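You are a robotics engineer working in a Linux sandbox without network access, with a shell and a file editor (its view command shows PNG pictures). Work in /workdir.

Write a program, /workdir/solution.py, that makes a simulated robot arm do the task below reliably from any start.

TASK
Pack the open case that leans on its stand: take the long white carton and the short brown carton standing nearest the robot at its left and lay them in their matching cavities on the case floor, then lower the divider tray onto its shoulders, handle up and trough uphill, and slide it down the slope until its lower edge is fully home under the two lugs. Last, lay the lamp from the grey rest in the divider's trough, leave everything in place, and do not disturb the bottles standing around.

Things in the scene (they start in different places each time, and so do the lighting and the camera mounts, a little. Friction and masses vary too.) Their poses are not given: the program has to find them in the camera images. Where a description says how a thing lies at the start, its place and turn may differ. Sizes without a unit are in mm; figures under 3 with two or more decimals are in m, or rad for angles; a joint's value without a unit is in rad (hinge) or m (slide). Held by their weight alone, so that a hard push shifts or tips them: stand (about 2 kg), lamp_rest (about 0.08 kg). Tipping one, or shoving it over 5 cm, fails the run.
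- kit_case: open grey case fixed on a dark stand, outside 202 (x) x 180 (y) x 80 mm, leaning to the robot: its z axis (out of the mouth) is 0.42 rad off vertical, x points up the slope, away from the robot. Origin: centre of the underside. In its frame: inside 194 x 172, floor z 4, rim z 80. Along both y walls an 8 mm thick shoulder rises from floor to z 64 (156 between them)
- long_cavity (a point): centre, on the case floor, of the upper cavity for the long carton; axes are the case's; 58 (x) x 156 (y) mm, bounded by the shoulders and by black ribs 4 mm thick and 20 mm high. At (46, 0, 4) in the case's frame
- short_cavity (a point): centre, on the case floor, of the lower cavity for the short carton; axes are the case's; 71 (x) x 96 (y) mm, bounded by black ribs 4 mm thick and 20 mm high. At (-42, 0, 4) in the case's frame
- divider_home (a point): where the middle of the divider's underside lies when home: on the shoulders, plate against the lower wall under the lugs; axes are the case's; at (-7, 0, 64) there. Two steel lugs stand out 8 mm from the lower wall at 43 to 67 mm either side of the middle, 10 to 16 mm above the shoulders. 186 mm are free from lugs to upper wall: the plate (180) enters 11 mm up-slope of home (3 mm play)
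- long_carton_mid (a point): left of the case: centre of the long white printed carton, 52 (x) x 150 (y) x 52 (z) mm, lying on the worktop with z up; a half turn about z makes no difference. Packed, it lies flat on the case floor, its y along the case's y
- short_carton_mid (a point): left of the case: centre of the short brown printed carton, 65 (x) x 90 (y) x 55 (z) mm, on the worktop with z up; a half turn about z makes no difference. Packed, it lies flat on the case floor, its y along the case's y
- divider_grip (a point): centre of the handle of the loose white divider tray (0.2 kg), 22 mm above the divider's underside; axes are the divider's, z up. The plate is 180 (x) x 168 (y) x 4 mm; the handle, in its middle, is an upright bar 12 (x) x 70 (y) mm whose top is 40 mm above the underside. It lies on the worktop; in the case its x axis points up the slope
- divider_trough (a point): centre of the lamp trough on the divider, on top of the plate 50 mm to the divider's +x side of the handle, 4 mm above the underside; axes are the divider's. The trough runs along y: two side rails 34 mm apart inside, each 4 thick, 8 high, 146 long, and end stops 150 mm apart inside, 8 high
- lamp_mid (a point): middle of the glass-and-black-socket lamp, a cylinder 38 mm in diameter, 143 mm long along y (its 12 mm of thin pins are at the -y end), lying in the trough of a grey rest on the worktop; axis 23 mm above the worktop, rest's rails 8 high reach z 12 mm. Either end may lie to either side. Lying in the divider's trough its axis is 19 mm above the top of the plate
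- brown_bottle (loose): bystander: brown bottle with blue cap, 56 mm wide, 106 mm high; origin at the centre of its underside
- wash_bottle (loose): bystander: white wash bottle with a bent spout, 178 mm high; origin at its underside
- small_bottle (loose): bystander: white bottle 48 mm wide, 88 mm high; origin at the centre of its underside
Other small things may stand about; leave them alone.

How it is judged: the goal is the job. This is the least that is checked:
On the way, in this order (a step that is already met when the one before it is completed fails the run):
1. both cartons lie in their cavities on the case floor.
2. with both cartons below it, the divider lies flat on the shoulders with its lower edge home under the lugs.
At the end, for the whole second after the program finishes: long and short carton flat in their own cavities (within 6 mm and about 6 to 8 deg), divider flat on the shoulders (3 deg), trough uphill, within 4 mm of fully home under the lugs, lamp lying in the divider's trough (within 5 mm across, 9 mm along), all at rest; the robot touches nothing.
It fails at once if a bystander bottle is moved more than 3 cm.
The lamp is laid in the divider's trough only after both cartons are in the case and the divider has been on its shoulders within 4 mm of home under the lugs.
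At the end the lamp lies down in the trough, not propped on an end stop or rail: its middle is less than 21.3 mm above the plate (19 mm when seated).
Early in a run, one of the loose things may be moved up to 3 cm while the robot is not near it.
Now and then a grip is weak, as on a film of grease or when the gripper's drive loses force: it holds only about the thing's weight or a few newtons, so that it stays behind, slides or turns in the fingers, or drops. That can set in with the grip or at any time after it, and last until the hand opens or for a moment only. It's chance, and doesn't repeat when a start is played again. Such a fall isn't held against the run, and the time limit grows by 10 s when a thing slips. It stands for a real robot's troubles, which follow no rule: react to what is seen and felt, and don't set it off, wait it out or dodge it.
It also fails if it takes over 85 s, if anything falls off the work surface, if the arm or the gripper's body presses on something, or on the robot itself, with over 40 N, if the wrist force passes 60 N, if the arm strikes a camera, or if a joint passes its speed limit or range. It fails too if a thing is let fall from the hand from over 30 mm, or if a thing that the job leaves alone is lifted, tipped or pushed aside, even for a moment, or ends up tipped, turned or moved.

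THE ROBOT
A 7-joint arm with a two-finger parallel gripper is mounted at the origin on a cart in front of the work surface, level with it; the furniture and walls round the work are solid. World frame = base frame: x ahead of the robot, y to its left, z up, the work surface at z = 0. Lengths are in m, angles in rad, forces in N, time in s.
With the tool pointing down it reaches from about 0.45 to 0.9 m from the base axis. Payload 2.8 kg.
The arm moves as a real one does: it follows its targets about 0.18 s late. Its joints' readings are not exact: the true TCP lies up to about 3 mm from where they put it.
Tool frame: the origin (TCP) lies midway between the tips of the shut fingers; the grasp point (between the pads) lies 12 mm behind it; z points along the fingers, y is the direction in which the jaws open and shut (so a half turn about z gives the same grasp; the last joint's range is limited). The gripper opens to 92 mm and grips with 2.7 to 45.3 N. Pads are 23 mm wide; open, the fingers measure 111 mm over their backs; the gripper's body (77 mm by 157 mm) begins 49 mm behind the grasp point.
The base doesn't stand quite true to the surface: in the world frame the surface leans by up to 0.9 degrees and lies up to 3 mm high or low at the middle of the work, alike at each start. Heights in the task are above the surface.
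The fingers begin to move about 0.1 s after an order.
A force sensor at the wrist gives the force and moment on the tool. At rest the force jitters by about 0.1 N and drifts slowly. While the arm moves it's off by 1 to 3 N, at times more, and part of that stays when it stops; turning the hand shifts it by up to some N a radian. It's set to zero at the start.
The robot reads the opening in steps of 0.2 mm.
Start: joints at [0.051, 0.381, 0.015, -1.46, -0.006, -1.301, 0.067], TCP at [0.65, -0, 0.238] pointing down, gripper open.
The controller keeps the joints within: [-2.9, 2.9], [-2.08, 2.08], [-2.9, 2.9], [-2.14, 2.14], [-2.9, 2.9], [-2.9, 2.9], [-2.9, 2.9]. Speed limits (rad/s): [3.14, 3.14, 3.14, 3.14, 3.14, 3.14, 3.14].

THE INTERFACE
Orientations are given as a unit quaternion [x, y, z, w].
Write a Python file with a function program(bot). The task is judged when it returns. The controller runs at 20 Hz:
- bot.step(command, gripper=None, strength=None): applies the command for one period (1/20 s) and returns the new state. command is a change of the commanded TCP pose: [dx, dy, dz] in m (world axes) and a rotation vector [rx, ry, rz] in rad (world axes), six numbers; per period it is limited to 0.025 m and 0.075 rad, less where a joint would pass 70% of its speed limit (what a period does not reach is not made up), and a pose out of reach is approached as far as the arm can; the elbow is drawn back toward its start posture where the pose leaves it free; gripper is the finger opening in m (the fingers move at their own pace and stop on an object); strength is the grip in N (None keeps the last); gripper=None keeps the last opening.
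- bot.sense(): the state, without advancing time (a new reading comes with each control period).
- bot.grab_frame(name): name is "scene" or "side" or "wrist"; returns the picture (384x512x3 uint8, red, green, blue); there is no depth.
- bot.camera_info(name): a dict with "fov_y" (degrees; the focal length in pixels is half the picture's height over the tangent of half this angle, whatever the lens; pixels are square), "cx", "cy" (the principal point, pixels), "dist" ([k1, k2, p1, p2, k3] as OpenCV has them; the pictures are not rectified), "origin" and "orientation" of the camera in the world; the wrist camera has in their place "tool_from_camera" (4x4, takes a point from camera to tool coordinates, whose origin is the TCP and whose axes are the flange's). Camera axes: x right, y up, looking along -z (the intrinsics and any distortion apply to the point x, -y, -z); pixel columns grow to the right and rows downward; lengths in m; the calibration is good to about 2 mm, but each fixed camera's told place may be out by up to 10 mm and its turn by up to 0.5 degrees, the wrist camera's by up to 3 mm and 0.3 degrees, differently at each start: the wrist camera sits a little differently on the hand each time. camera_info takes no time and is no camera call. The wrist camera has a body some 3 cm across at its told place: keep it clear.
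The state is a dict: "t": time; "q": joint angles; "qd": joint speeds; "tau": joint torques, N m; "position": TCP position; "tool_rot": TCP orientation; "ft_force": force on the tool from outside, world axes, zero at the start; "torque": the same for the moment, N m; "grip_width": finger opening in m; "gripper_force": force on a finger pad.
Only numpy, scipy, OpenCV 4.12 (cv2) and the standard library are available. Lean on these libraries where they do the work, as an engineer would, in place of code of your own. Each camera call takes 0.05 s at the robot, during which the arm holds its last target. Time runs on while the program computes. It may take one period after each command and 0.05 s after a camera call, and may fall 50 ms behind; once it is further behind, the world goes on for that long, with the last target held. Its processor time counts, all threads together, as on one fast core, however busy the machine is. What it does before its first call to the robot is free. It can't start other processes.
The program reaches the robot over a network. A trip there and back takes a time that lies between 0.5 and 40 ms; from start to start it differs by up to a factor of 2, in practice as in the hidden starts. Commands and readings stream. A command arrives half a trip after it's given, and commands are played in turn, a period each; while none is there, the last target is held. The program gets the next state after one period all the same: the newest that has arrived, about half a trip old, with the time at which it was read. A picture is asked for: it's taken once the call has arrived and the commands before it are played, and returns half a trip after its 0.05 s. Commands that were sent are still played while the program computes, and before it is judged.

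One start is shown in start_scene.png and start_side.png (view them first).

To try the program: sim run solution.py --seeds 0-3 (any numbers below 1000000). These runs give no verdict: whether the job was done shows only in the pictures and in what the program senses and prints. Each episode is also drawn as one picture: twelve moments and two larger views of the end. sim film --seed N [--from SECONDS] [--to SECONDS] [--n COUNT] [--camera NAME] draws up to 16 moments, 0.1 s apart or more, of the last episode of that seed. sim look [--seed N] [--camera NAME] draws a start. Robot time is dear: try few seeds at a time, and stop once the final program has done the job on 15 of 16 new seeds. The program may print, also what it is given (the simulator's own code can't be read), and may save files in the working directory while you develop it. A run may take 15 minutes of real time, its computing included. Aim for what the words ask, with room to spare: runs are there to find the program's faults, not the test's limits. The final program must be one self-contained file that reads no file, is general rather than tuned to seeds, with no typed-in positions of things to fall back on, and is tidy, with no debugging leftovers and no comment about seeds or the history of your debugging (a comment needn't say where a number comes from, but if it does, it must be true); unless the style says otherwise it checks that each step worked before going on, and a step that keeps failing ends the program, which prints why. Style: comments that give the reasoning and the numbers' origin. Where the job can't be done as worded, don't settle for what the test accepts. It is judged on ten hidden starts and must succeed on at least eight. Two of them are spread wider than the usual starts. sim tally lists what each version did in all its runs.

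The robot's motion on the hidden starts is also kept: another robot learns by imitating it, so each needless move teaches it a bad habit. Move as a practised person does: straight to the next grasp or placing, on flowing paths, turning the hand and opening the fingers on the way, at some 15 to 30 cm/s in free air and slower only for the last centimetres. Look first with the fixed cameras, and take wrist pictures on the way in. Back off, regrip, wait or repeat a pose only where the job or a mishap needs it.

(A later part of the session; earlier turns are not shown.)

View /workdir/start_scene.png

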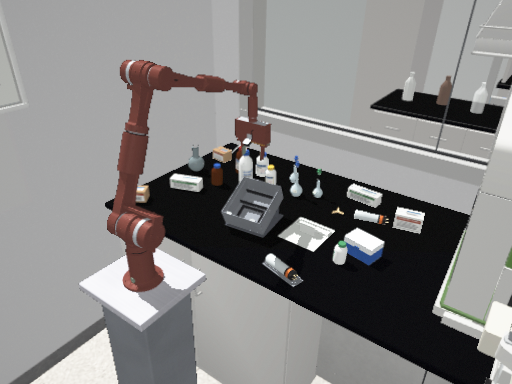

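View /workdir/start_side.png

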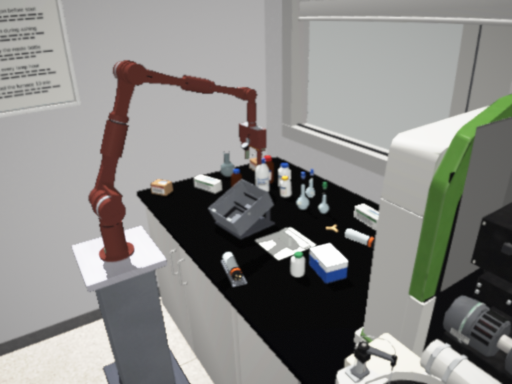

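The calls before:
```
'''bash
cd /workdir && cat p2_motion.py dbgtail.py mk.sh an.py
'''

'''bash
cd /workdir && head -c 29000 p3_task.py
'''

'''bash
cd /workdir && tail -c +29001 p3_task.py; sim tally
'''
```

```text


# ---------------------------------------------------------------- moving the arm

# A hand pose is also written as six coordinates that can be added: the TCP, the tool
# axis's swing from straight down (about x and y), and the yaw. The yaw is counted from
# the arm's own bearing, so a turn never takes the last joint through its limit.
DOWN = np.diag([1.0, -1, -1])


def to_poses(coords):
    c = np.atleast_2d(coords)
    T = np.tile(np.eye(4), (len(c), 1, 1))
    T[:, :3, :3] = turn(c[:, 3:6] * (1, 1, 0)) @ turn(c[:, 5:6] * Z) @ DOWN
    T[:, :3, 3] = c[:, :3]
    return T


def to_pose(coords):
    return to_poses(coords)[0]


def to_coords(T):
    axis = np.cross(-Z, T[:3, 2])
    swing = axis / np.sinc(np.arccos(np.clip(-T[2, 2], -1, 1)) / np.pi)
    bearing = np.arctan2(T[1, 3], T[0, 3])
    yaw = bearing + wrap(heading(turn(-swing) @ T[:3, :3]) - bearing)
    return np.r_[T[:3, 3], swing[:2], yaw]


def size(delta):
    """Of a change of coordinates: how far it moves the ends of what is held."""
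    return np.linalg.norm(delta * (1, 1, 1, 0.1, 0.1, 0.1))


def ease(u):
    return 0.5 - 0.5 * np.cos(np.pi * np.clip(u, 0, 1))


def stroke_time(delta):
    """Peaks of 32 cm/s, 1.25 rad/s and 1 m/s^2 stay inside the controller's limits per period."""
    length, angle = np.linalg.norm(delta[:3]), np.linalg.norm(delta[3:])
    return max(np.pi / 2 * length / 0.32, np.pi / 2 * angle / 1.25, np.pi * np.sqrt(length / 2), 0.3)


def tool_pose(state):
    return frame(state["position"], Rot.from_quat(state["tool_rot"]).as_matrix())


class Arm:
    """The hand's path is the sum of smooth strokes, which may overlap."""

    PERIOD = 0.05
    DELAY, LAG = 0.12, 0.068  # dead time and first-order lag, fitted to logged moves

    def __init__(self, bot):
        self.bot = bot
        self.cameras = {name: bot.camera_info(name) for name in ("scene", "side", "wrist")}
        self.state = bot.sense()
        self.goal = to_coords(tool_pose(self.state))  # where the strokes end
        self.strokes = []  # (change of coordinates, start, duration)
        self.clock = 0.0
        self.sent = [(self.state["t"], self.goal)]
        self.expected, self.trim, self.adrift_until = self.goal, np.zeros(6), 0.0
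        self.touching, self.level = False, None  # level: what the force sensor reads when free
        self.opening, self.strength, self.held = None, None, None
        self.owed, self.busy_since = 0.0, time.process_time()

    @property
    def pose(self):
        return tool_pose(self.state)

    def path(self, ahead):
        """The planned coordinates at the given times from now."""
        t = self.clock + np.atleast_1d(ahead)[:, None]
        return self.goal - sum((delta * (1 - ease((t - start) / duration))
                                for delta, start, duration in self.strokes), np.zeros((len(t), 6)))

    def left(self):
        """What is still to go, as coordinates."""
        return self.goal - self.path(0)[0]

    def time_left(self):
        return max((start + duration - self.clock for _, start, duration in self.strokes), default=0.0)

    def stroke(self, delta, duration=None, delay=0.0):
        self.strokes.append((delta, self.clock + delay, duration or stroke_time(delta)))
        self.goal = self.goal + delta

    def go(self, pose, duration=None, delay=0.0):
        self.stroke(to_coords(pose) - self.goal, duration, delay)

    def shift(self, vector, duration=None):
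        self.stroke(np.r_[vector, 0, 0, 0], duration)

    def steer(self, pose):
        """Blend a corrected goal into the motion under way."""
        delta = to_coords(pose) - self.goal
        self.stroke(delta, max(stroke_time(delta), 0.7 * self.time_left()))

    def stop(self):
        """Give up the rest of the motion where the hand is now; this also eases a contact."""
        self.goal, self.strokes = to_coords(self.pose), []

    def brake(self):
        """Give up the rest of the motion smoothly, with the second half of a short stroke."""
        here, ahead = self.path([0, self.PERIOD])
        delta = (ahead - here) / self.PERIOD * 0.4 / (np.pi / 2)
        self.goal, self.strokes = here + delta / 2, [(delta, self.clock - 0.2, 0.4)]

    def tick(self):
        self.clock += self.PERIOD + self.owed
        self.owed = 0.0
        self.strokes = [s for s in self.strokes if s[1] + s[2] > self.clock]
        last = self.sent[-1][1]
        change = self.path(0)[0] + self.trim - last
        change /= max(1, np.linalg.norm(change[:3]) / 0.024, np.linalg.norm(change[3:]) / 0.072)
        command = last + change
        self.receive(self.bot.step(difference(to_pose(command), to_pose(last)), self.opening, self.strength),
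                     command)
        if self.held:
            if self.state["grip_width"] < self.held.width - 0.006:
                lost, self.held = self.held, None
                raise Mishap(f"the {lost.name} slipped out of the fingers")
            if self.state["gripper_force"] < 0.9 * self.held.strength:
                self.strength = 45  # the grip is sagging: use all there is

    def receive(self, state, command):
        """The controller drops what it cannot reach in a period, as when the elbow meets its
        limit. That shows as a gap to the lag model, and is trimmed away while the hand is free."""
        elapsed = state["t"] - self.state["t"]
        self.state, self.busy_since = state, time.process_time()
        self.sent = self.sent[-5:] + [(state["t"], command)]
        times, commands = zip(*self.sent)
        due = np.array([np.interp(state["t"] - self.DELAY - elapsed / 2, times, c) for c in zip(*commands)])
        self.expected = due + (self.expected - due) * np.exp(-elapsed / self.LAG)
        if self.touching:
            return
        error = self.expected - to_coords(self.pose) - self.trim
        error[5] = wrap(error[5])
        # Joint friction makes the hand wander by 3 mm, and the model errs by 3% of the lag. Chasing
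        # that only adds to it, so just what is beyond it is made up briskly.
        behind = size(command - self.expected)
        if size(error) > 0.004 + 0.03 * behind:
            self.adrift_until = state["t"] + 0.4
        self.trim += error * (0.3 if state["t"] < self.adrift_until else 0.05 / (1 + (behind / 0.015) ** 2))

    def settle(self):
        """Wait, but only if motion that the controller dropped is still being made up."""
        for _ in range(40):
            if self.state["t"] > self.adrift_until:
                break
            self.tick()

    def pace(self):
        """Called between sums: send the next command before its period runs out."""
        if time.process_time() - self.busy_since > 0.03:
            self.tick()

    def run_until(self, done):
        while self.strokes and not done():
            self.tick()

    def finish(self, early=0.0):
        self.run_until(lambda: self.time_left() <= early)

    def wait(self, seconds):
        for _ in range(round(seconds / self.PERIOD)):
            self.tick()

    def look(self, camera="wrist"):
        """A picture, without stopping: the period it takes is made up around it."""
        if self.strokes:
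            self.owed = 0.035
            self.tick()
        before = self.state
        rgb = self.bot.grab_frame(camera)
        self.receive(self.bot.sense(), self.sent[-1][1])
        self.owed = 0.035
        if camera != "wrist":
            return View(rgb, self.cameras[camera], pace=self.pace)
        # The picture shows the start of the call's 0.05 s.
        back = 0.05 / max(self.state["t"] - before["t"], 0.05)
        tool = nudged(self.pose, back * difference(tool_pose(before), self.pose))
        return View(rgb, self.cameras[camera], tool, self.state["grip_width"], self.pace)

    def press(self, direction, creep, speed, limit=4.5):
        """Play out the strokes, then creep on along the direction, until something pushes back.
        Returns the force and moment of that contact, or None if nothing was met.
        The sensor wanders by up to 3 N in motion, so changes from its recent level count.
        The arm yields 1 mm to 5 N; at a sideways push it gives way by itself."""
        def wrench():
            return np.r_[self.state["ft_force"], self.state["torque"]]

        if not self.touching:
            self.level = wrench()
        pushed, lingered = 0, 0
        while lingered < 4:  # the arm's lag
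            if creep > 0 and self.time_left() < 0.12:
                self.goal = self.goal + np.r_[direction * speed * self.PERIOD, 0, 0, 0]
                creep -= speed * self.PERIOD
            lingered += creep <= 0 and not self.strokes
            self.tick()
            change = wrench() - self.level
            against = -change[:3] @ direction
            aside = change[:3] + against * direction
            pushed = pushed + 1 if against > 0.6 * limit else 0
            if against > limit or pushed > 2:
                self.stop()
                self.touching = True
                return change
            if np.linalg.norm(aside) > 3.5:
                self.goal = self.goal + np.r_[aside * 0.05 * MM, 0, 0, 0]
            elif not (pushed or self.touching):
                self.level = self.level + 0.12 * change
        return None

    def close_on(self, thing):
        self.opening, self.strength = 0.0, thing.strength
        self.wait(0.2)
        for _ in range(20):
            width = self.state["grip_width"]
            self.tick()
            if abs(width - self.state["grip_width"]) < 0.3 * MM and width < thing.opening - 0.004:
                break
        if abs(self.state["grip_width"] - thing.width) > 0.004:
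            raise Mishap(f"the jaws closed to {self.state['grip_width'] / MM:.0f} mm, not on the {thing.name}")
        self.held = thing

    def open_to(self, opening):
        self.held, self.opening = None, opening
        for _ in range(12):
            self.tick()
            if self.state["grip_width"] > opening - 0.004:
                break
        self.touching = False


# ---------------------------------------------------------------- room to move

def box_points(lo, hi, step=0.02):
    """Points on the surface of a box's bottom and upright edges."""
    xs, ys, zs = (np.linspace(a, b, int((b - a) / step) + 2) for a, b in zip(lo, hi))
    ends = [(lo[k], hi[k]) for k in range(3)]
    return np.r_[grid(xs, ends[1], ends[2]), grid(ends[0], ys, ends[2]), grid(ends[0], ends[1], zs)]


def hand_points(opening):
    body, *fingers = np.array(hand_boxes(opening)) * MM
    camera = np.array([0.0705, -0.016, -0.144])
    return np.concatenate([box_points(*body), grid(*zip(camera - 0.016, camera + 0.016))]
                          + [grid(*zip(*box)) for box in fingers])


def gaps(poses, points, case, bottles):
    """For each tool pose, how far the points (tool frame) stay from the case and the bottles."""
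    world = np.einsum("nij,pj->npi", poses[:, :3, :3], points) + poses[:, None, :3, 3]
    local = apply(inv(case), world)
    outside = [np.stack([np.abs(local[..., 0]) - 0.101, np.abs(local[..., 1]) - 0.09, local[..., 2] - RIM], -1)]
    for x, y, radius, height in bottles:
        outside.append(np.stack([np.hypot(world[..., 0] - x, world[..., 1] - y) - radius,
                                 world[..., 2] - height], -1))
    return np.min([np.linalg.norm(np.maximum(q, 0), axis=-1) + np.minimum(q.max(-1), 0)
                   for q in outside], axis=(0, 2))


def reach_to_spare(hand):
    """The elbow's limit keeps the wrist (295 mm behind the TCP) away from the base. These
    radii, from the arm's fitted kinematics, need about 1 rad of elbow swivel."""
    wrist = apply(hand, -Z * 0.295)
    return np.hypot(*wrist[:2]) - np.interp(wrist[2], (0.34, 0.40, 0.47), (0.385, 0.372, 0.362))

# ---- debug wrapper
import pickle as _pk, os as _os
np.set_printoptions(precision=1,suppress=True,linewidth=200)
_L={'steps':[],'views':[],'fits':[],'ev':[]}
_fit=fit;_look=Arm.look;_tick=Arm.tick;_press=Arm.press;_prog=program
def fit(view,shape,T,spread,others=(),*a,**k):
    m=_fit(view,shape,T,spread,others,*a,**k)
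    if hasattr(view,'k'):
        _,uv,_,s=view.edge_points(shape,m.pose,others)
        nm='case' if shape is CASE else 'lamp' if isinstance(shape,LampShape) else 'div' if len(shape.lo)==3 else 'long' if shape.hi[0,1]>.07 else 'short'
        _L['fits'].append((view.k,nm,m.pose,m.agree,m.seen,uv[s],T))
    return m
def look(self,camera='wrist'):
    v=_look(self,camera);v.k=len(_L['views']);_L['views'].append((self.state['t'],camera,v.rgb.astype('u1'),v.tool,self.state['grip_width'],self.cameras[camera]));return v
def tick(self):
    try:_tick(self)
    finally:_L['steps'].append((self.state,self.path(0)[0],self.trim.copy(),self.held.name if self.held else None))
    _hook(self)
def _hook(arm):pass
def press(self,*a,**k):
    r=_press(self,*a,**k);_L['ev'].append((self.state['t'],'press',None if r is None else r[:3].round(1),(apply(inv(_J[0].case),self.pose[:3,3]) if not self.held else (inv(_J[0].case)@self.pose@self.held.in_hand)[:3,3])*1e3));return r
Arm.look=look;Arm.tick=tick;Arm.press=press
_J=[];_init=Job.__init__
def init(self,*a):_J.append(self);_init(self,*a)
Job.__init__=init
def program(bot):
    try:_prog(bot)
    except SystemExit:print('exit')
    except Exception:
        import traceback;print(traceback.format_exc())
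    k=len(_os.listdir('runs'));_pk.dump(_L,open('runs/%d.pkl'%k,'wb'));print('run',k)
cd /workdir; mkdir -p runs; cat p1_vision.py p2_motion.py p3_task.py > solution.py; cat solution.py dbgtail.py > dbg.py; python3 -m py_compile dbg.py
import pickle,sys,cv2,numpy as np
from scipy.spatial.transform import Rotation as Rot
np.set_printoptions(precision=1,suppress=True,linewidth=200)
L=pickle.load(open(f'runs/{sys.argv[1]}.pkl','rb'));o=[];t0,t1=(float(sys.argv[2]),float(sys.argv[3])) if len(sys.argv)>3 else (0,999)
case=np.eye(4)
for k,(t,cam,rgb,tool,w,info) in enumerate(L['views']):
    best={}
    for f in L['fits']:
        if f[0]==k and (f[1] not in best or f[3]*min(1,f[4]/.6)>=best[f[1]][3]*min(1,best[f[1]][4]/.6)):best[f[1]]=f
    if 'case' in best and best['case'][3]>.6:case=best['case'][2]
    if cam!='wrist' or not t0<=t<=t1:continue
    im=rgb.copy();s=''
    for n,f in best.items():
        for u in f[5]:im[int(u[1]+.5),int(u[0]+.5)]=(0,255,0) if n=='case' else (255,0,255)
        T=f[2];h=np.linalg.inv(tool)@T;c=np.linalg.inv(case)@T;tag='w'
        if n!='case' and np.linalg.norm(h[:3,3])<.04:T=h@np.eye(4);T[:3,:3]=T[:3,:3]@np.array([[0,1,0],[1,0,0],[0,0,-1]]);tag='hand'
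        elif n!='case' and np.abs(c[:2,3]).max()<.1:T=c;tag='incase'
        s+=' | %s %s %s %s a%.2f s%.2f'%(n,tag,T[:3,3]*1e3,np.degrees(Rot.from_matrix(T[:3,:3]).as_euler('ZYX')),f[3],f[4])
    print(k,'%.1f'%t,s);cv2.putText(im,'%d %.1f'%(k,t),(5,375),0,.7,(255,255,0),2);o.append(im)
for e in L['ev']:print(*e)
n=5 if len(o)>16 else 4 if len(o)>9 else 3
o+=[o[0]*0]*(-len(o)%n);im=np.vstack([np.hstack(o[i:i+n]) for i in range(0,len(o),n)])
cv2.imwrite('pics/a.png',im[...,::-1])
```

```text


# ---------------------------------------------------------------- the job

# The hand on a thing: pointing down, jaws along its x, the camera on its +y side.
SQUARE = np.array([[0, 1, 0], [1, 0, 0], [0, 0, -1.0]])
MARGIN = 0.018  # kept from the case and the bottles when travelling
HOVER = 0.075  # over a grasp, where the way down begins
ABOVE = frame(-Z * HOVER)
HOME = frame((-0.007, 0, 0.064))  # the divider in the case
CREEP = 0.006  # the last stretch to a seat is felt for
TRIES = 4


class Job:
    def __init__(self, bot, things):
        self.long, self.short, self.divider, self.lamp = things
        self.arm = Arm(bot)
        self.case = None
        self.bottles = []
        self.start_views, self.trough_seen = [], False
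        self.between_jaws = 0.0  # tool y at which the camera, with its mount's error, sees a gripped thing
        self.packed = {}  # name -> (thing, its pose in the case's frame)

    def run(self):
        self.first_look()
        for thing, place in ((self.long, self.place_carton), (self.short, self.place_carton),
                             (self.divider, self.place_divider), (self.lamp, self.place_lamp)):
            for attempt in range(TRIES):
                try:
                    if attempt:
                        self.recover(thing)
                    if thing.name not in self.packed:
                        self.fetch(thing)
                        place(thing)
                    break
                except Mishap as mishap:
                    print(f"{self.arm.state['t']:.1f} s: {mishap}")
            else:
                self.arm.held = None
                self.arm.brake()
                self.arm.finish()
                return f"gave up on the {thing.name} after {TRIES} tries"
        self.arm.finish()
        return "packed"

    # ---- looking

    def first_look(self):
        # In order of trust: the side camera is blurred.
        scene, wrist, side = self.start_views = [self.arm.look(name) for name in ("scene", "wrist", "side")]
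        match = find_case_afar(scene)
        if match.agree < 0.55:
            match = best_of([match, find_case_afar(side)])
        if match.agree < 0.4:
            raise Mishap("the case is not to be seen")
        self.case = match.pose
        self.note_bottles(wrist)

    def zone(self, thing):
        """The cartons lie left of the case, the rest right of it. The spare carton and lamp
        further back are out of these bounds."""
        y = self.case[1, 3]
        return (0.26, 0.73, y + 0.1, 0.52) if thing in (self.long, self.short) else (0.26, 0.72, -0.55, y - 0.08)

    def in_the_way(self, but=None):
        """What may hide a part of what is looked for."""
        things = [(thing.shape, self.case @ T) for thing, T in self.packed.values() if thing is not but]
        return things + [(CASE, self.case)]

    def spot(self, thing, views, zone):
        best = Match()
        for view in views:
            best = best_of([best, find_on_worktop(view, thing, zone, self.in_the_way())])
            if best.merit > 0.93:
                break
        return best

    def note_bottles(self, view):
        for bottle in find_bottles(view):
            self.bottles = [b for b in self.bottles if np.hypot(b[0] - bottle[0], b[1] - bottle[1]) > 0.04]
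            self.bottles.append(bottle)

    def measure_case(self, view, wide=False, also=None):
        """Wide is 6 cm, for the fixed camera's error (3 cm on the worktop) and a 3 cm shove.
        Otherwise the case is expected where it was, or where a push has slid its stand to."""
        others = self.in_the_way()[:-1] + ([also] if also else [])
        if self.arm.held:
            others.append((self.arm.held.shape, view.tool @ self.arm.held.in_hand))
        match = Match()
        if not wide:
            match = fit(view, CASE, self.case, (0.002, 0.002, 0.001, 0.003, 0.003, 0.01), others, (3, 2, 2))
        if match.agree < 0.7:
            moved = find_case_near(view, self.case, 0.06 if wide else 0.015, others)
            if moved.agree > match.agree + 0.1 and moved.seen > 0.15:
                match = moved
        if match.agree > 0.6:
            self.case = match.pose
        return match.agree > 0.6

    def measure_in_hand(self, view, thing, first=False):
        """Update where the thing sits in the fingers; returns the change, or None if it is not
        made out. The jaws leave it free only to slide along the pads and turn about their axis.
        The first picture has the black worktop behind it; later ones overrule it only if clear."""
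        loose = np.array([0.005, 0.002, 0.003, 0.005, 0.03, 0.005])
        T, axes = view.tool @ thing.in_hand, view.tool[:3, :3]
        if thing is self.lamp:
            # Its slim outline says little of its depth, and the grey rest below would mislead.
            loose[1] = 0.0003
            view.blank(apply(thing.spot, LampShape.REST), margin=6)
            match = fit(view, thing.shape, T, loose * (1, 1, 0.1, 0.2, 0.1, 0.2), reaches=(8, 5, 3), axes=axes)
        elif first:
            match = fit(view, thing.shape, T, loose, reaches=(10, 6, 3, 2), axes=axes)
        else:
            match = fit(view, thing.shape, T, loose * 0.15, reaches=(4, 3, 2), axes=axes)
        if match.agree < (0.6 if thing is self.lamp else 0.8):
            pivot = view.tool @ frame(-Z * 0.012)
            poses = [pivot @ frame(R=turn(Y * a)) @ inv(pivot) @ T for a in span(0.7, 0.1)]
            shifts = grid(span(0.018, 0.003), [0], np.arange(-0.009, 0.022, 0.003)) @ axes.T
            moved = best_of(fit(view, thing.shape, T, loose, reaches=(8, 5, 3, 2), axes=axes)
                            for T in search(view, thing.shape, poses, shifts, 3, keep=3))
            if moved.agree > max(match.agree + 0.15, 0.6 if first else 0.8):
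                match = moved
        if match.agree < 0.5:
            return None
        now = inv(view.tool) @ match.pose
        change, thing.in_hand = difference(now, thing.in_hand), now
        if first and match.agree > 0.9:
            self.between_jaws = now[1, 3]
        return change

    # ---- moving about

    def gaps(self, coords):
        points = hand_points(self.arm.opening or self.arm.state["grip_width"])
        if self.arm.held:
            thing = self.arm.held
            load = box_points(*thing.shape.corners[[0, -1]], step=0.025)
            points = np.r_[points, apply(thing.in_hand, load)]
        self.arm.pace()
        return gaps(to_poses(coords), points, self.case, self.bottles)

    def travel(self, pose, lift=0.0):
        """Up, across and down in one arc: as low, and with as much overlap, as there is room for."""
        arm = self.arm
        start, end = arm.goal, to_coords(pose)
        across = (end - start) * (1, 1, 0, 1, 1, 1)
        # Near the elbow's limit the arm has to swivel, which takes time.
        crossing = stroke_time(across) * (1.25 if reach_to_spare(pose) < 0.04 else 1)
        gap_now, gap_end = self.gaps(np.array([arm.path(0)[0], end]))

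        def clear(path):
            """Near its two ends, a path can have no more room than they do."""
            away = [np.linalg.norm(path[:, :2] - p[:2], axis=1) for p in (start, end)]
            need = np.minimum(np.minimum(gap_now + 0.5 * away[0], gap_end + 0.25 * away[1]) - 0.003, MARGIN)
            return (self.gaps(path) >= need).all()

        def with_strokes(*strokes):
            t = np.linspace(0, max(delay + duration for _, duration, delay in strokes), 26)
            return arm.path(t) + sum(d * ease((t[:, None] - delay) / duration) for d, duration, delay in strokes)

        up = np.eye(6)[2]
        rise = max(lift, end[2] - start[2], 0)
        while rise < 0.3 and not clear(start + up * rise + np.linspace(0, 1, 20)[:, None] * across):
            rise += 0.012
        rising = (up * rise, stroke_time(up * rise), 0.0)
        # With a load, the first 2 cm go straight up, out of whatever it lay in or next to.
        wait = 0.3 if arm.held else 0.0
        longest = max(rising[1], arm.time_left())
        while wait < longest and not clear(with_strokes(rising, (across, crossing, wait))):
            wait += 0.1
        drop = up * (end[2] - start[2] - rise)
        sinking = stroke_time(drop) * 1.2
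        sink_at = max(wait + crossing + 0.2 - sinking, rising[1] if rise else 0)
        while sink_at < wait + crossing and not clear(
                with_strokes(rising, (across, crossing, wait), (drop, sinking, sink_at))):
            sink_at += 0.1
        for stroke in (rising, (across, crossing, wait), (drop, sinking, sink_at)):
            if np.linalg.norm(stroke[0]) > 1e-5:
                arm.stroke(*stroke)

    def until_within(self, distance):
        self.arm.run_until(lambda: np.linalg.norm(self.arm.left()[:2]) < distance
                           and abs(self.arm.left()[5]) < 0.6)

    # ---- picking up

    def grip(self, thing, shift=0.0, lean=0.0):
        """The hand in the thing's frame, shifted along its y and leaning about the jaws' axis."""
        pads = frame((0, shift, thing.tip + 0.012 + 0.01 * abs(lean)), turn(X * lean) @ SQUARE)
        return pads @ frame(Z * 0.012)

    def choose_grasp(self, thing):
        """The hand's pose for the grasp. It is square and central unless that leaves too little
        room beside a bottle or the case, or puts the divider's home out of reach."""
        # Of the two ways round, take the one with the camera to the left, if the last joint allows.
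        def awkward(flip):
            hand = to_coords(thing.pose @ flip @ self.grip(thing))
            return abs(hand[5] - np.pi / 2) + 10 * (abs(hand[5] - np.arctan2(hand[1], hand[0])) > 2.85)

        flip = min((np.eye(4), HALF_TURN), key=awkward)
        if thing is self.divider:
            def cost(shift, lean):
                home = self.case @ HOME @ flip @ self.grip(thing, shift, lean)
                return abs(lean) + 100 * max(0, -reach_to_spare(home))
            options = grid([0], span(0.45, 0.075))
        elif thing is self.lamp or thing.astray:
            return thing.pose @ flip @ self.grip(thing)
        else:
            points = hand_points(thing.opening)

            def cost(shift, lean):
                hand = thing.pose @ flip @ self.grip(thing, shift, lean)
                way_down = np.array([hand @ frame(-Z * back) for back in (0, HOVER / 2, HOVER)])
                room = gaps(way_down, points, self.case, self.bottles).min()
                return abs(shift) + 0.2 * abs(lean) + 10 * max(0, 0.015 - room)
            options = grid(span(0.03 if thing is self.long else 0.015, 0.015), span(0.2, 0.1))
        return thing.pose @ flip @ self.grip(thing, *min(options, key=lambda option: cost(*option)))

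    def take_pose(self, thing, match, view):
        thing.pose = match.pose if thing.astray else on_worktop(match.pose[:2, 3], heading(match.pose), thing.rest)
        if thing is self.divider:
            # Until the wrist camera has seen the trough, it is taken to be on the far side.
            side = trough_side(view, match.pose) if view else 0
            if side < -0.05 or (side < 0.05 and not self.trough_seen and thing.pose[0, 0] < 0):
                thing.pose = thing.pose @ HALF_TURN
            self.trough_seen |= abs(side) > 0.05

    def look_around(self, thing, zone):
        """For a thing the fixed cameras cannot see: look down on the zone from above."""
        for x in np.clip((zone[1] - 0.15, zone[0] + 0.15), 0.48, 0.7):
            self.travel(frame((x, (zone[2] + zone[3]) / 2 - 0.03, 0.26), SQUARE))
            self.until_within(0.04)
            view = self.arm.look()
            self.note_bottles(view)
            match = self.spot(thing, [view], zone)
            if match.merit > 0.75:
                return self.take_pose(thing, match, view)
        raise Mishap(f"the {thing.name} is not to be seen")

    def sight(self, thing, view, wide):
        """Update a lying thing's pose from a wrist picture; False if it is not made out."""
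        others = self.in_the_way()
        if thing.astray:
            match = fit(view, thing.shape, thing.pose, ADRIFT, others, (6, 4, 3, 2))
        else:
            match = Match() if wide else fit(view, thing.shape, thing.pose, ON_WORKTOP, others, (6, 4, 3, 2))
            if match.agree < 0.85 or not plausible(view, thing, match):
                match = find_again(view, thing, others)
        self.note_bottles(view)
        if match.merit > 0.7:
            self.take_pose(thing, match, view)
        return match.merit > 0.7

    def approach(self, thing):
        """Go to just above the grasp. A first picture from high up catches a thing that is some
        centimetres off or was moved; a second, close and slow, gives the last millimetres."""
        arm = self.arm
        self.travel(self.choose_grasp(thing) @ ABOVE)
        self.until_within(0.04)
        if not thing.astray and self.sight(thing, arm.look(), wide=True):
            arm.steer(self.choose_grasp(thing) @ ABOVE)
        arm.finish(early=0.3)
        return self.sight(thing, arm.look(), wide=False) or thing.astray

    def fetch(self, thing):
        arm = self.arm
        self.trough_seen = False
        if thing.pose is None:
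            match = self.spot(thing, self.start_views, self.zone(thing))
            if match.merit > 0.75:
                self.take_pose(thing, match, None)
        # In the case there is little room for the fingers.
        arm.opening = thing.width + 0.018 if thing.astray else thing.opening
        if thing.pose is None or not self.approach(thing):
            self.look_around(thing, self.zone(thing))
            if not self.approach(thing):
                raise Mishap(f"the {thing.name} is not where it was seen")
        grasp = self.choose_grasp(thing)
        if size(to_coords(grasp @ ABOVE) - arm.goal) > 0.008:
            arm.steer(grasp @ ABOVE)
            arm.finish(early=0.2)
        else:
            arm.go(grasp @ ABOVE, 0.35)
        arm.settle()
        arm.go(grasp, 1.4 if thing.astray else 0.95)
        arm.finish(early=1.1 if thing.astray else 0.6)
        if arm.press(grasp[:3, 2], 0, 0, limit=7) is not None and size(to_coords(grasp) - arm.goal) > 0.008:
            raise Mishap(f"the fingers met something on the way down to the {thing.name}")
        arm.close_on(thing)
        arm.touching = False
        thing.in_hand = inv(arm.pose) @ thing.pose
        thing.in_hand[1, 3] = self.between_jaws
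        if not thing.astray:
            thing.spot = thing.pose

    # ---- putting in

    def hand_for(self, thing, T):
        """The hand's pose that holds the thing at T in the case's frame."""
        options = [self.case @ T @ flip @ inv(thing.in_hand)
                   for flip in (np.eye(4), HALF_TURN)[:1 + thing.symmetric]]
        return max(options, key=lambda hand: hand[1, 0])  # camera to the left

    def lift_out(self, thing):
        """Raise a held thing square out of the case, until it is over the rim."""
        corners = apply(inv(self.case) @ self.arm.pose @ thing.in_hand, thing.shape.corners)
        self.arm.touching = False
        self.arm.shift(self.case[:3, 2] * max(RIM + 0.02 - corners[:, 2].min(), 0.02))
        self.arm.finish(early=0.1)

    def carry(self, thing, way_in):
        """Bring the thing to the start of its way in, measuring it and the case on the way."""
        arm = self.arm

        def start():
            return self.hand_for(thing, way_in()[0][0])

        if thing.astray:
            self.lift_out(thing)
            if thing is not self.lamp:
                self.measure_in_hand(arm.look(), thing, first=True)
            self.travel(start())
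        else:
            # The lamp has to be well off its rest to have black behind it.
            lifted = arm.goal[2] + (0.12 if thing is self.lamp else 0.04)
            self.travel(start(), lift=0.06)
            arm.run_until(lambda: arm.state["position"][2] > lifted)
            change = self.measure_in_hand(arm.look(), thing, first=True)
            if change is None or np.linalg.norm(change[:3]) > 0.012 or np.linalg.norm(change[3:]) > 0.15:
                raise Mishap(f"the {thing.name} is slipping in the fingers")
            arm.steer(start())
            self.until_within(0.035)
            # The stand may have been shoved early on; by the divider's turn the case is well known.
            self.measure_case(arm.look(), wide=thing in (self.long, self.short))
            arm.steer(start())
        arm.finish()

    def lower(self, thing, way_in, slack):
        """Follow the way in, a list of (pose in the case, start, duration), then creep on until
        the seat is felt. A contact more than the slack too high is an edge caught: lift off,
        look again and shy away from that side."""
        arm = self.arm
        aim = np.zeros(3)
        for _ in range(3):
            arm.settle()
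            view = arm.look()
            if thing is not self.lamp:  # its glass cannot be told from the white divider
                self.measure_in_hand(view, thing)
            if not self.measure_case(view) and thing in (self.long, self.short):
                self.measure_case(view, wide=True)
            down = -self.case[:3, 2]
            steps = [(self.hand_for(thing, frame(aim) @ T), *timing) for T, *timing in way_in()]
            if abs(thing.in_hand[0, 2]) > (0.6 if thing is self.divider else 0.33):
                raise Mishap(f"the {thing.name} has turned too far in the fingers")
            off = size(to_coords(steps[0][0]) - arm.goal)
            arm.go(steps[0][0], 0.3 + 15 * off)
            if off > 0.004:
                arm.finish(early=0.1)
            for hand, start, duration in steps[1:]:
                arm.go(hand, duration, start)
            contact = arm.press(down, CREEP + 0.005, 0.015)
            short = (steps[-1][0][:3, 3] - arm.pose[:3, 3]) @ down + CREEP
            if contact is None or short < slack:
                return
            print(f"{arm.state['t']:.1f} s: the {thing.name} caught {short / MM:.0f} mm above its seat")
            lever = self.case[:3, :3].T @ np.cross(contact[:3], contact[3:]) * (1, 1, 0)
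            aim -= 0.0012 * lever / (np.linalg.norm(lever) + 1e-9)
            arm.go(steps[0][0])
            arm.wait(0.3)
            arm.touching = False
            arm.finish()
        raise Mishap(f"the {thing.name} does not go in")

    def draw_back(self, clear):
        """Back along the fingers, until their tips are so far over the handle or the rim."""
        arm = self.arm
        top = 0.104 if self.long.name in self.packed and self.short.name in self.packed else RIM

        def height():
            return apply(inv(self.case), arm.path(0)[0, :3])[2] - top

        arm.shift(-arm.pose[:3, 2] * (clear + 0.028 - height()))
        arm.run_until(lambda: height() > clear)

    def lies_right(self, thing, T):
        """Whether a thing at T in the case's frame is packed; a little inside what is asked."""
        seat, tolerance, tilt = self.seat(thing)
        turned = T[:3, :3] @ (HALF_TURN[:3, :3] if thing.symmetric and T[1, 1] < 0 else np.eye(3))
        angle = np.linalg.norm(turned[[0, 2], 1]) if thing is self.lamp else np.linalg.norm(rotvec(turned))
        return (np.abs(T[:3, 3] - seat[:3, 3]) < np.multiply(tolerance, MM)).all() and angle < tilt

    def seat(self, thing):
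        """Its packed pose in the case's frame, and how far off (mm, rad) it may be seen to lie."""
        if thing is self.divider:
            return HOME, (3, 4, 4), 0.045
        if thing is self.lamp:
            plate = self.packed[self.divider.name][1]
            return frame((plate[0, 3] + 0.05, plate[1, 3], HOME[2, 3] + 0.023)), (4.5, 8, 5), 0.1
        return frame((0.046 if thing is self.long else -0.042, 0, 0.004 + thing.rest)), (5.5, 5.5, 5), 0.09

    def let_go(self, thing, opening, clear=0.022):
        """Open, draw back, and see on the way out that the thing lies right."""
        expected = self.seat(thing)[0]
        if (inv(self.case) @ self.arm.pose @ thing.in_hand)[1, 1] < 0:
            expected = expected @ HALF_TURN
        self.arm.open_to(opening)
        self.draw_back(clear)
        view = self.arm.look()
        self.measure_case(view, also=(thing.shape, self.case @ expected))
        spread = (0.003, 0.003, 0.002, 0.015, 0.015, 0.02)
        match = fit(view, thing.shape, self.case @ expected, spread, self.in_the_way(), (6, 4, 3, 2), self.case[:3, :3])
        lies = inv(self.case) @ match.pose
        if match.agree < 0.55 or not self.lies_right(thing, lies):
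            raise Mishap(f"the {thing.name} is not seen to lie right")
        self.packed[thing.name] = thing, lies

    def least_short(self, thing, pose, spare, most):
        """By how little to fall short of the case's tilt, to have so much reach to spare."""
        return next((angle for angle in np.arange(0, most, 0.02)
                     if reach_to_spare(self.hand_for(thing, pose(angle))) > spare), most)

    def place_carton(self, thing):
        middle, half = self.seat(thing)[0][0, 3], thing.shape.corners[-1]
        mouth = 0.064 if thing is self.long else 0.024  # between the shoulders, or the ribs

        def standing(short_of):
            """Near the base the arm cannot tilt as far as the case. The carton then goes in on its
            uphill edge, centred between the 20 mm ribs, and settles as the jaws open."""
            edge = middle + half[0] * np.cos(short_of) - 0.01 * np.tan(short_of)
            return frame((edge, 0, 0.004), turn(Y * short_of)) @ frame((-half[0], 0, half[2]))

        def way_in():
            short_of = self.least_short(thing, standing, 0.0, 0.3)
            # Above the rim the elbow is at its tightest, so the last of the tilt comes on the way down.
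            above = self.least_short(thing, lambda a: frame(Z * RIM) @ standing(a), 0.05, 0.3)
            return edge_first(standing(short_of), 0.004, half[1], mouth, 0.003, standing(max(above, short_of)))

        self.carry(thing, way_in)
        self.lower(thing, way_in, slack=0.008)
        self.let_go(thing, thing.width + 0.016)

    def place_divider(self, thing):
        arm = self.arm

        def way_in():
            entry = frame(X * 0.011) @ HOME
            return edge_first(entry, HOME[2, 3], 0.084, RIM, 0.002, entry)

        lies = inv(self.case) @ thing.pose
        on_shoulders = thing.astray and abs(lies[2, 3] - HOME[2, 3]) < 0.004 and lies[2, 2] > np.cos(0.06)
        if not on_shoulders:
            self.carry(thing, way_in)
            self.lower(thing, way_in, slack=0.005)
        downhill = -self.case[:3, 0]
        arm.shift(self.case[:3, 2] * 0.0007, 0.1)  # unload it, so that friction is not taken for the wall
        if not on_shoulders:
            arm.shift(downhill * 0.006, 0.45)
        arm.press(downhill, 0.018 if on_shoulders else 0.012, 0.014)
        self.let_go(thing, 0.03)

    def place_lamp(self, thing):
        def way_in():
            """Into the trough, nearly against the lower rail, which it would roll to. Being round,
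            it needs no more of the case's tilt than the arm reaches with ease."""
            def lying(short_of):
                return self.seat(thing)[0] @ frame(-X * 0.0005, turn(Y * short_of))

            above = frame(Z * 0.04) @ lying(self.least_short(thing, lying, 0.06, 0.3))
            seat = lying(self.least_short(thing, lying, 0.03, 0.1))  # more, and a fingertip meets the rail
            return [(above, 0, 0), (frame(Z * CREEP) @ seat, 0, 0.9)]

        thing.shape.behind = "black"
        self.carry(thing, way_in)
        self.lower(thing, way_in, slack=0.004)
        thing.shape.behind = "white"
        self.let_go(thing, 0.052, clear=0.06)  # from lower down, the hand hides the socket

    # ---- after a mishap

    def put_back(self, thing):
        """Set a thing that is held badly down where it came from, to take it afresh."""
        arm = self.arm
        if np.abs(apply(inv(self.case), arm.pose[:3, 3])[:2]).max() < 0.1:
            self.lift_out(thing)
        hand = thing.spot @ inv(thing.in_hand)
        self.travel(frame(Z * 0.02) @ hand)
        arm.finish(early=0.1)
        arm.shift(-Z * 0.012, 0.5)
        arm.press(-Z, 0.03, 0.025, limit=6)
        arm.open_to(thing.opening)
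        thing.pose, thing.astray = thing.spot, False
        arm.shift(Z * 0.05)

    def recover(self, thing):
        """Free the hand, then find where the thing has got to."""
        arm = self.arm
        arm.brake()
        if arm.held:
            self.put_back(thing)
        where = arm.goal[:2]
        by_case = np.abs(apply(inv(self.case), arm.goal[:3])[:2]).max() < 0.1
        arm.opening = thing.width + 0.018 if by_case else thing.opening
        arm.wait(0.3)
        arm.touching = False
        if by_case:
            self.draw_back(0.0)
        elif arm.goal[2] < 0.11:
            arm.shift(Z * (0.11 - arm.goal[2]))
        arm.finish()
        zone = (max(where[0] - 0.2, 0.26), min(where[0] + 0.2, 0.76),
                max(where[1] - 0.25, -0.55), min(where[1] + 0.25, 0.52))
        searches = [self.seek_on_worktop, self.seek_in_case]
        if not any(seek(thing, zone) for seek in (searches[::-1] if by_case else searches)):
            thing.astray = False
            self.look_around(thing, zone)

    def seek_on_worktop(self, thing, zone):
        thing.astray = False
        for camera in ("wrist", "scene", "side"):
            view = self.arm.look(camera)
            for behind in ("rest", "black") if thing is self.lamp else (None,):
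                if behind:
                    thing.shape.behind, thing.rest = behind, 0.023 if behind == "rest" else 0.019
                match = self.spot(thing, [view], zone)
                if match.merit > 0.8:
                    self.take_pose(thing, match, view if camera == "wrist" else None)
                    return True
        return False

    def seek_in_case(self, thing, zone):
        arm = self.arm
        # From here the wrist camera has the whole case in view, clear of the fingers.
        self.travel(self.case @ frame((0.02, -0.045, RIM + 0.11), turn(Y * 0.2) @ SQUARE))
        arm.opening = 0.09
        arm.finish()
        view = arm.look()
        self.measure_case(view)
        if thing is self.lamp:
            thing.shape.behind = "white"
        match = find_astray(view, thing, self.case, self.in_the_way())
        if match.merit < 0.6:
            return False
        thing.astray = True
        self.take_pose(thing, match, view)
        lies = inv(self.case) @ thing.pose
        if self.lies_right(thing, lies):
            self.packed[thing.name] = thing, lies
        return True


def edge_first(seat, bottom, half_width, mouth, play, start):
    """A way in for a thing whose play to either side is no more than the hand's wander. Its left
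    edge, 12 mm lower than the right, dips into the mouth wide of the left wall and closes up to
    it; the right edge then comes down with all the play to itself."""
    tilt = 0.012 / (2 * half_width)

    def tipped(T, aside, height):
        return frame((0, half_width + aside, height), turn(-X * tilt)) @ frame((0, -half_width, -bottom)) @ T

    dip = 0.35 + 1.9 * np.sqrt(RIM + 0.014 - mouth)
    rest = 0.6 + 14 * max(mouth - 0.013 - bottom, 0)
    return [(tipped(start, -play, RIM + 0.008), 0, 0),
            (tipped(seat, -play, mouth - 0.005), 0, dip),
            (tipped(seat, play, mouth - 0.008), dip - 0.15, 0.35),
            (frame(Z * CREEP) @ seat, dip + 0.08, rest)]


def program(bot):
    cv2.setNumThreads(1)
    things = make_things()
    try:
        print(Job(bot, things).run())
    except Mishap as mishap:
        print("stopped:", mishap)
```

```text
versions 1-1: 1 runs
version 2, probe.py: 11 runs, on seeds 1-11; peak wrist force 0 N, highest fall 0 mm, largest shift of a thing to be left alone 1 mm
version 3, probe2.py: 4 runs, on seeds 0-1,5,11; peak wrist force 2 N, highest fall 0 mm, largest shift of a thing to be left alone 0 mm
version 4, probe3.py: 1 runs, on seeds 0; peak wrist force 1 N, highest fall 0 mm, largest shift of a thing to be left alone 0 mm
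version 5, probe4.py: 1 runs, on seeds 0; peak wrist force 12 N, highest fall 0 mm, largest shift of a thing to be left alone 0 mm
version 6, probe5.py: 1 runs, on seeds 7; peak wrist force 1 N, highest fall 0 mm, largest shift of a thing to be left alone 0 mm
version 7, probe5.py: 1 runs, on seeds 7; peak wrist force 1 N, highest fall 0 mm, largest shift of a thing to be left alone 0 mm
version 8, dbg.py: 1 runs, on seeds 1; peak wrist force 16 N, highest fall 0 mm, largest shift of a thing to be left alone 0 mm
version 9, dbg.py: 1 runs, on seeds 1; peak wrist force 12 N, highest fall 0 mm, largest shift of a thing to be left alone 0 mm
version 10, dbg.py: 1 runs, on seeds 1; peak wrist force 12 N, highest fall 0 mm, largest shift of a thing to be left alone 0 mm
version 11, dbg.py: 5 runs, on seeds 0,2-5; peak wrist force 24 N, highest fall 0 mm, largest shift of a thing to be left alone 0 mm
version 12, dbg.py: 4 runs, on seeds 5-7,11; peak wrist force 28 N, highest fall 0 mm, largest shift of a thing to be left alone 10 mm
version 13, dbg.py: 4 runs, on seeds 6-9; peak wrist force 19 N, highest fall 4 mm, largest shift of a thing to be left alone 0 mm
The program as it stands hasn't run.
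```

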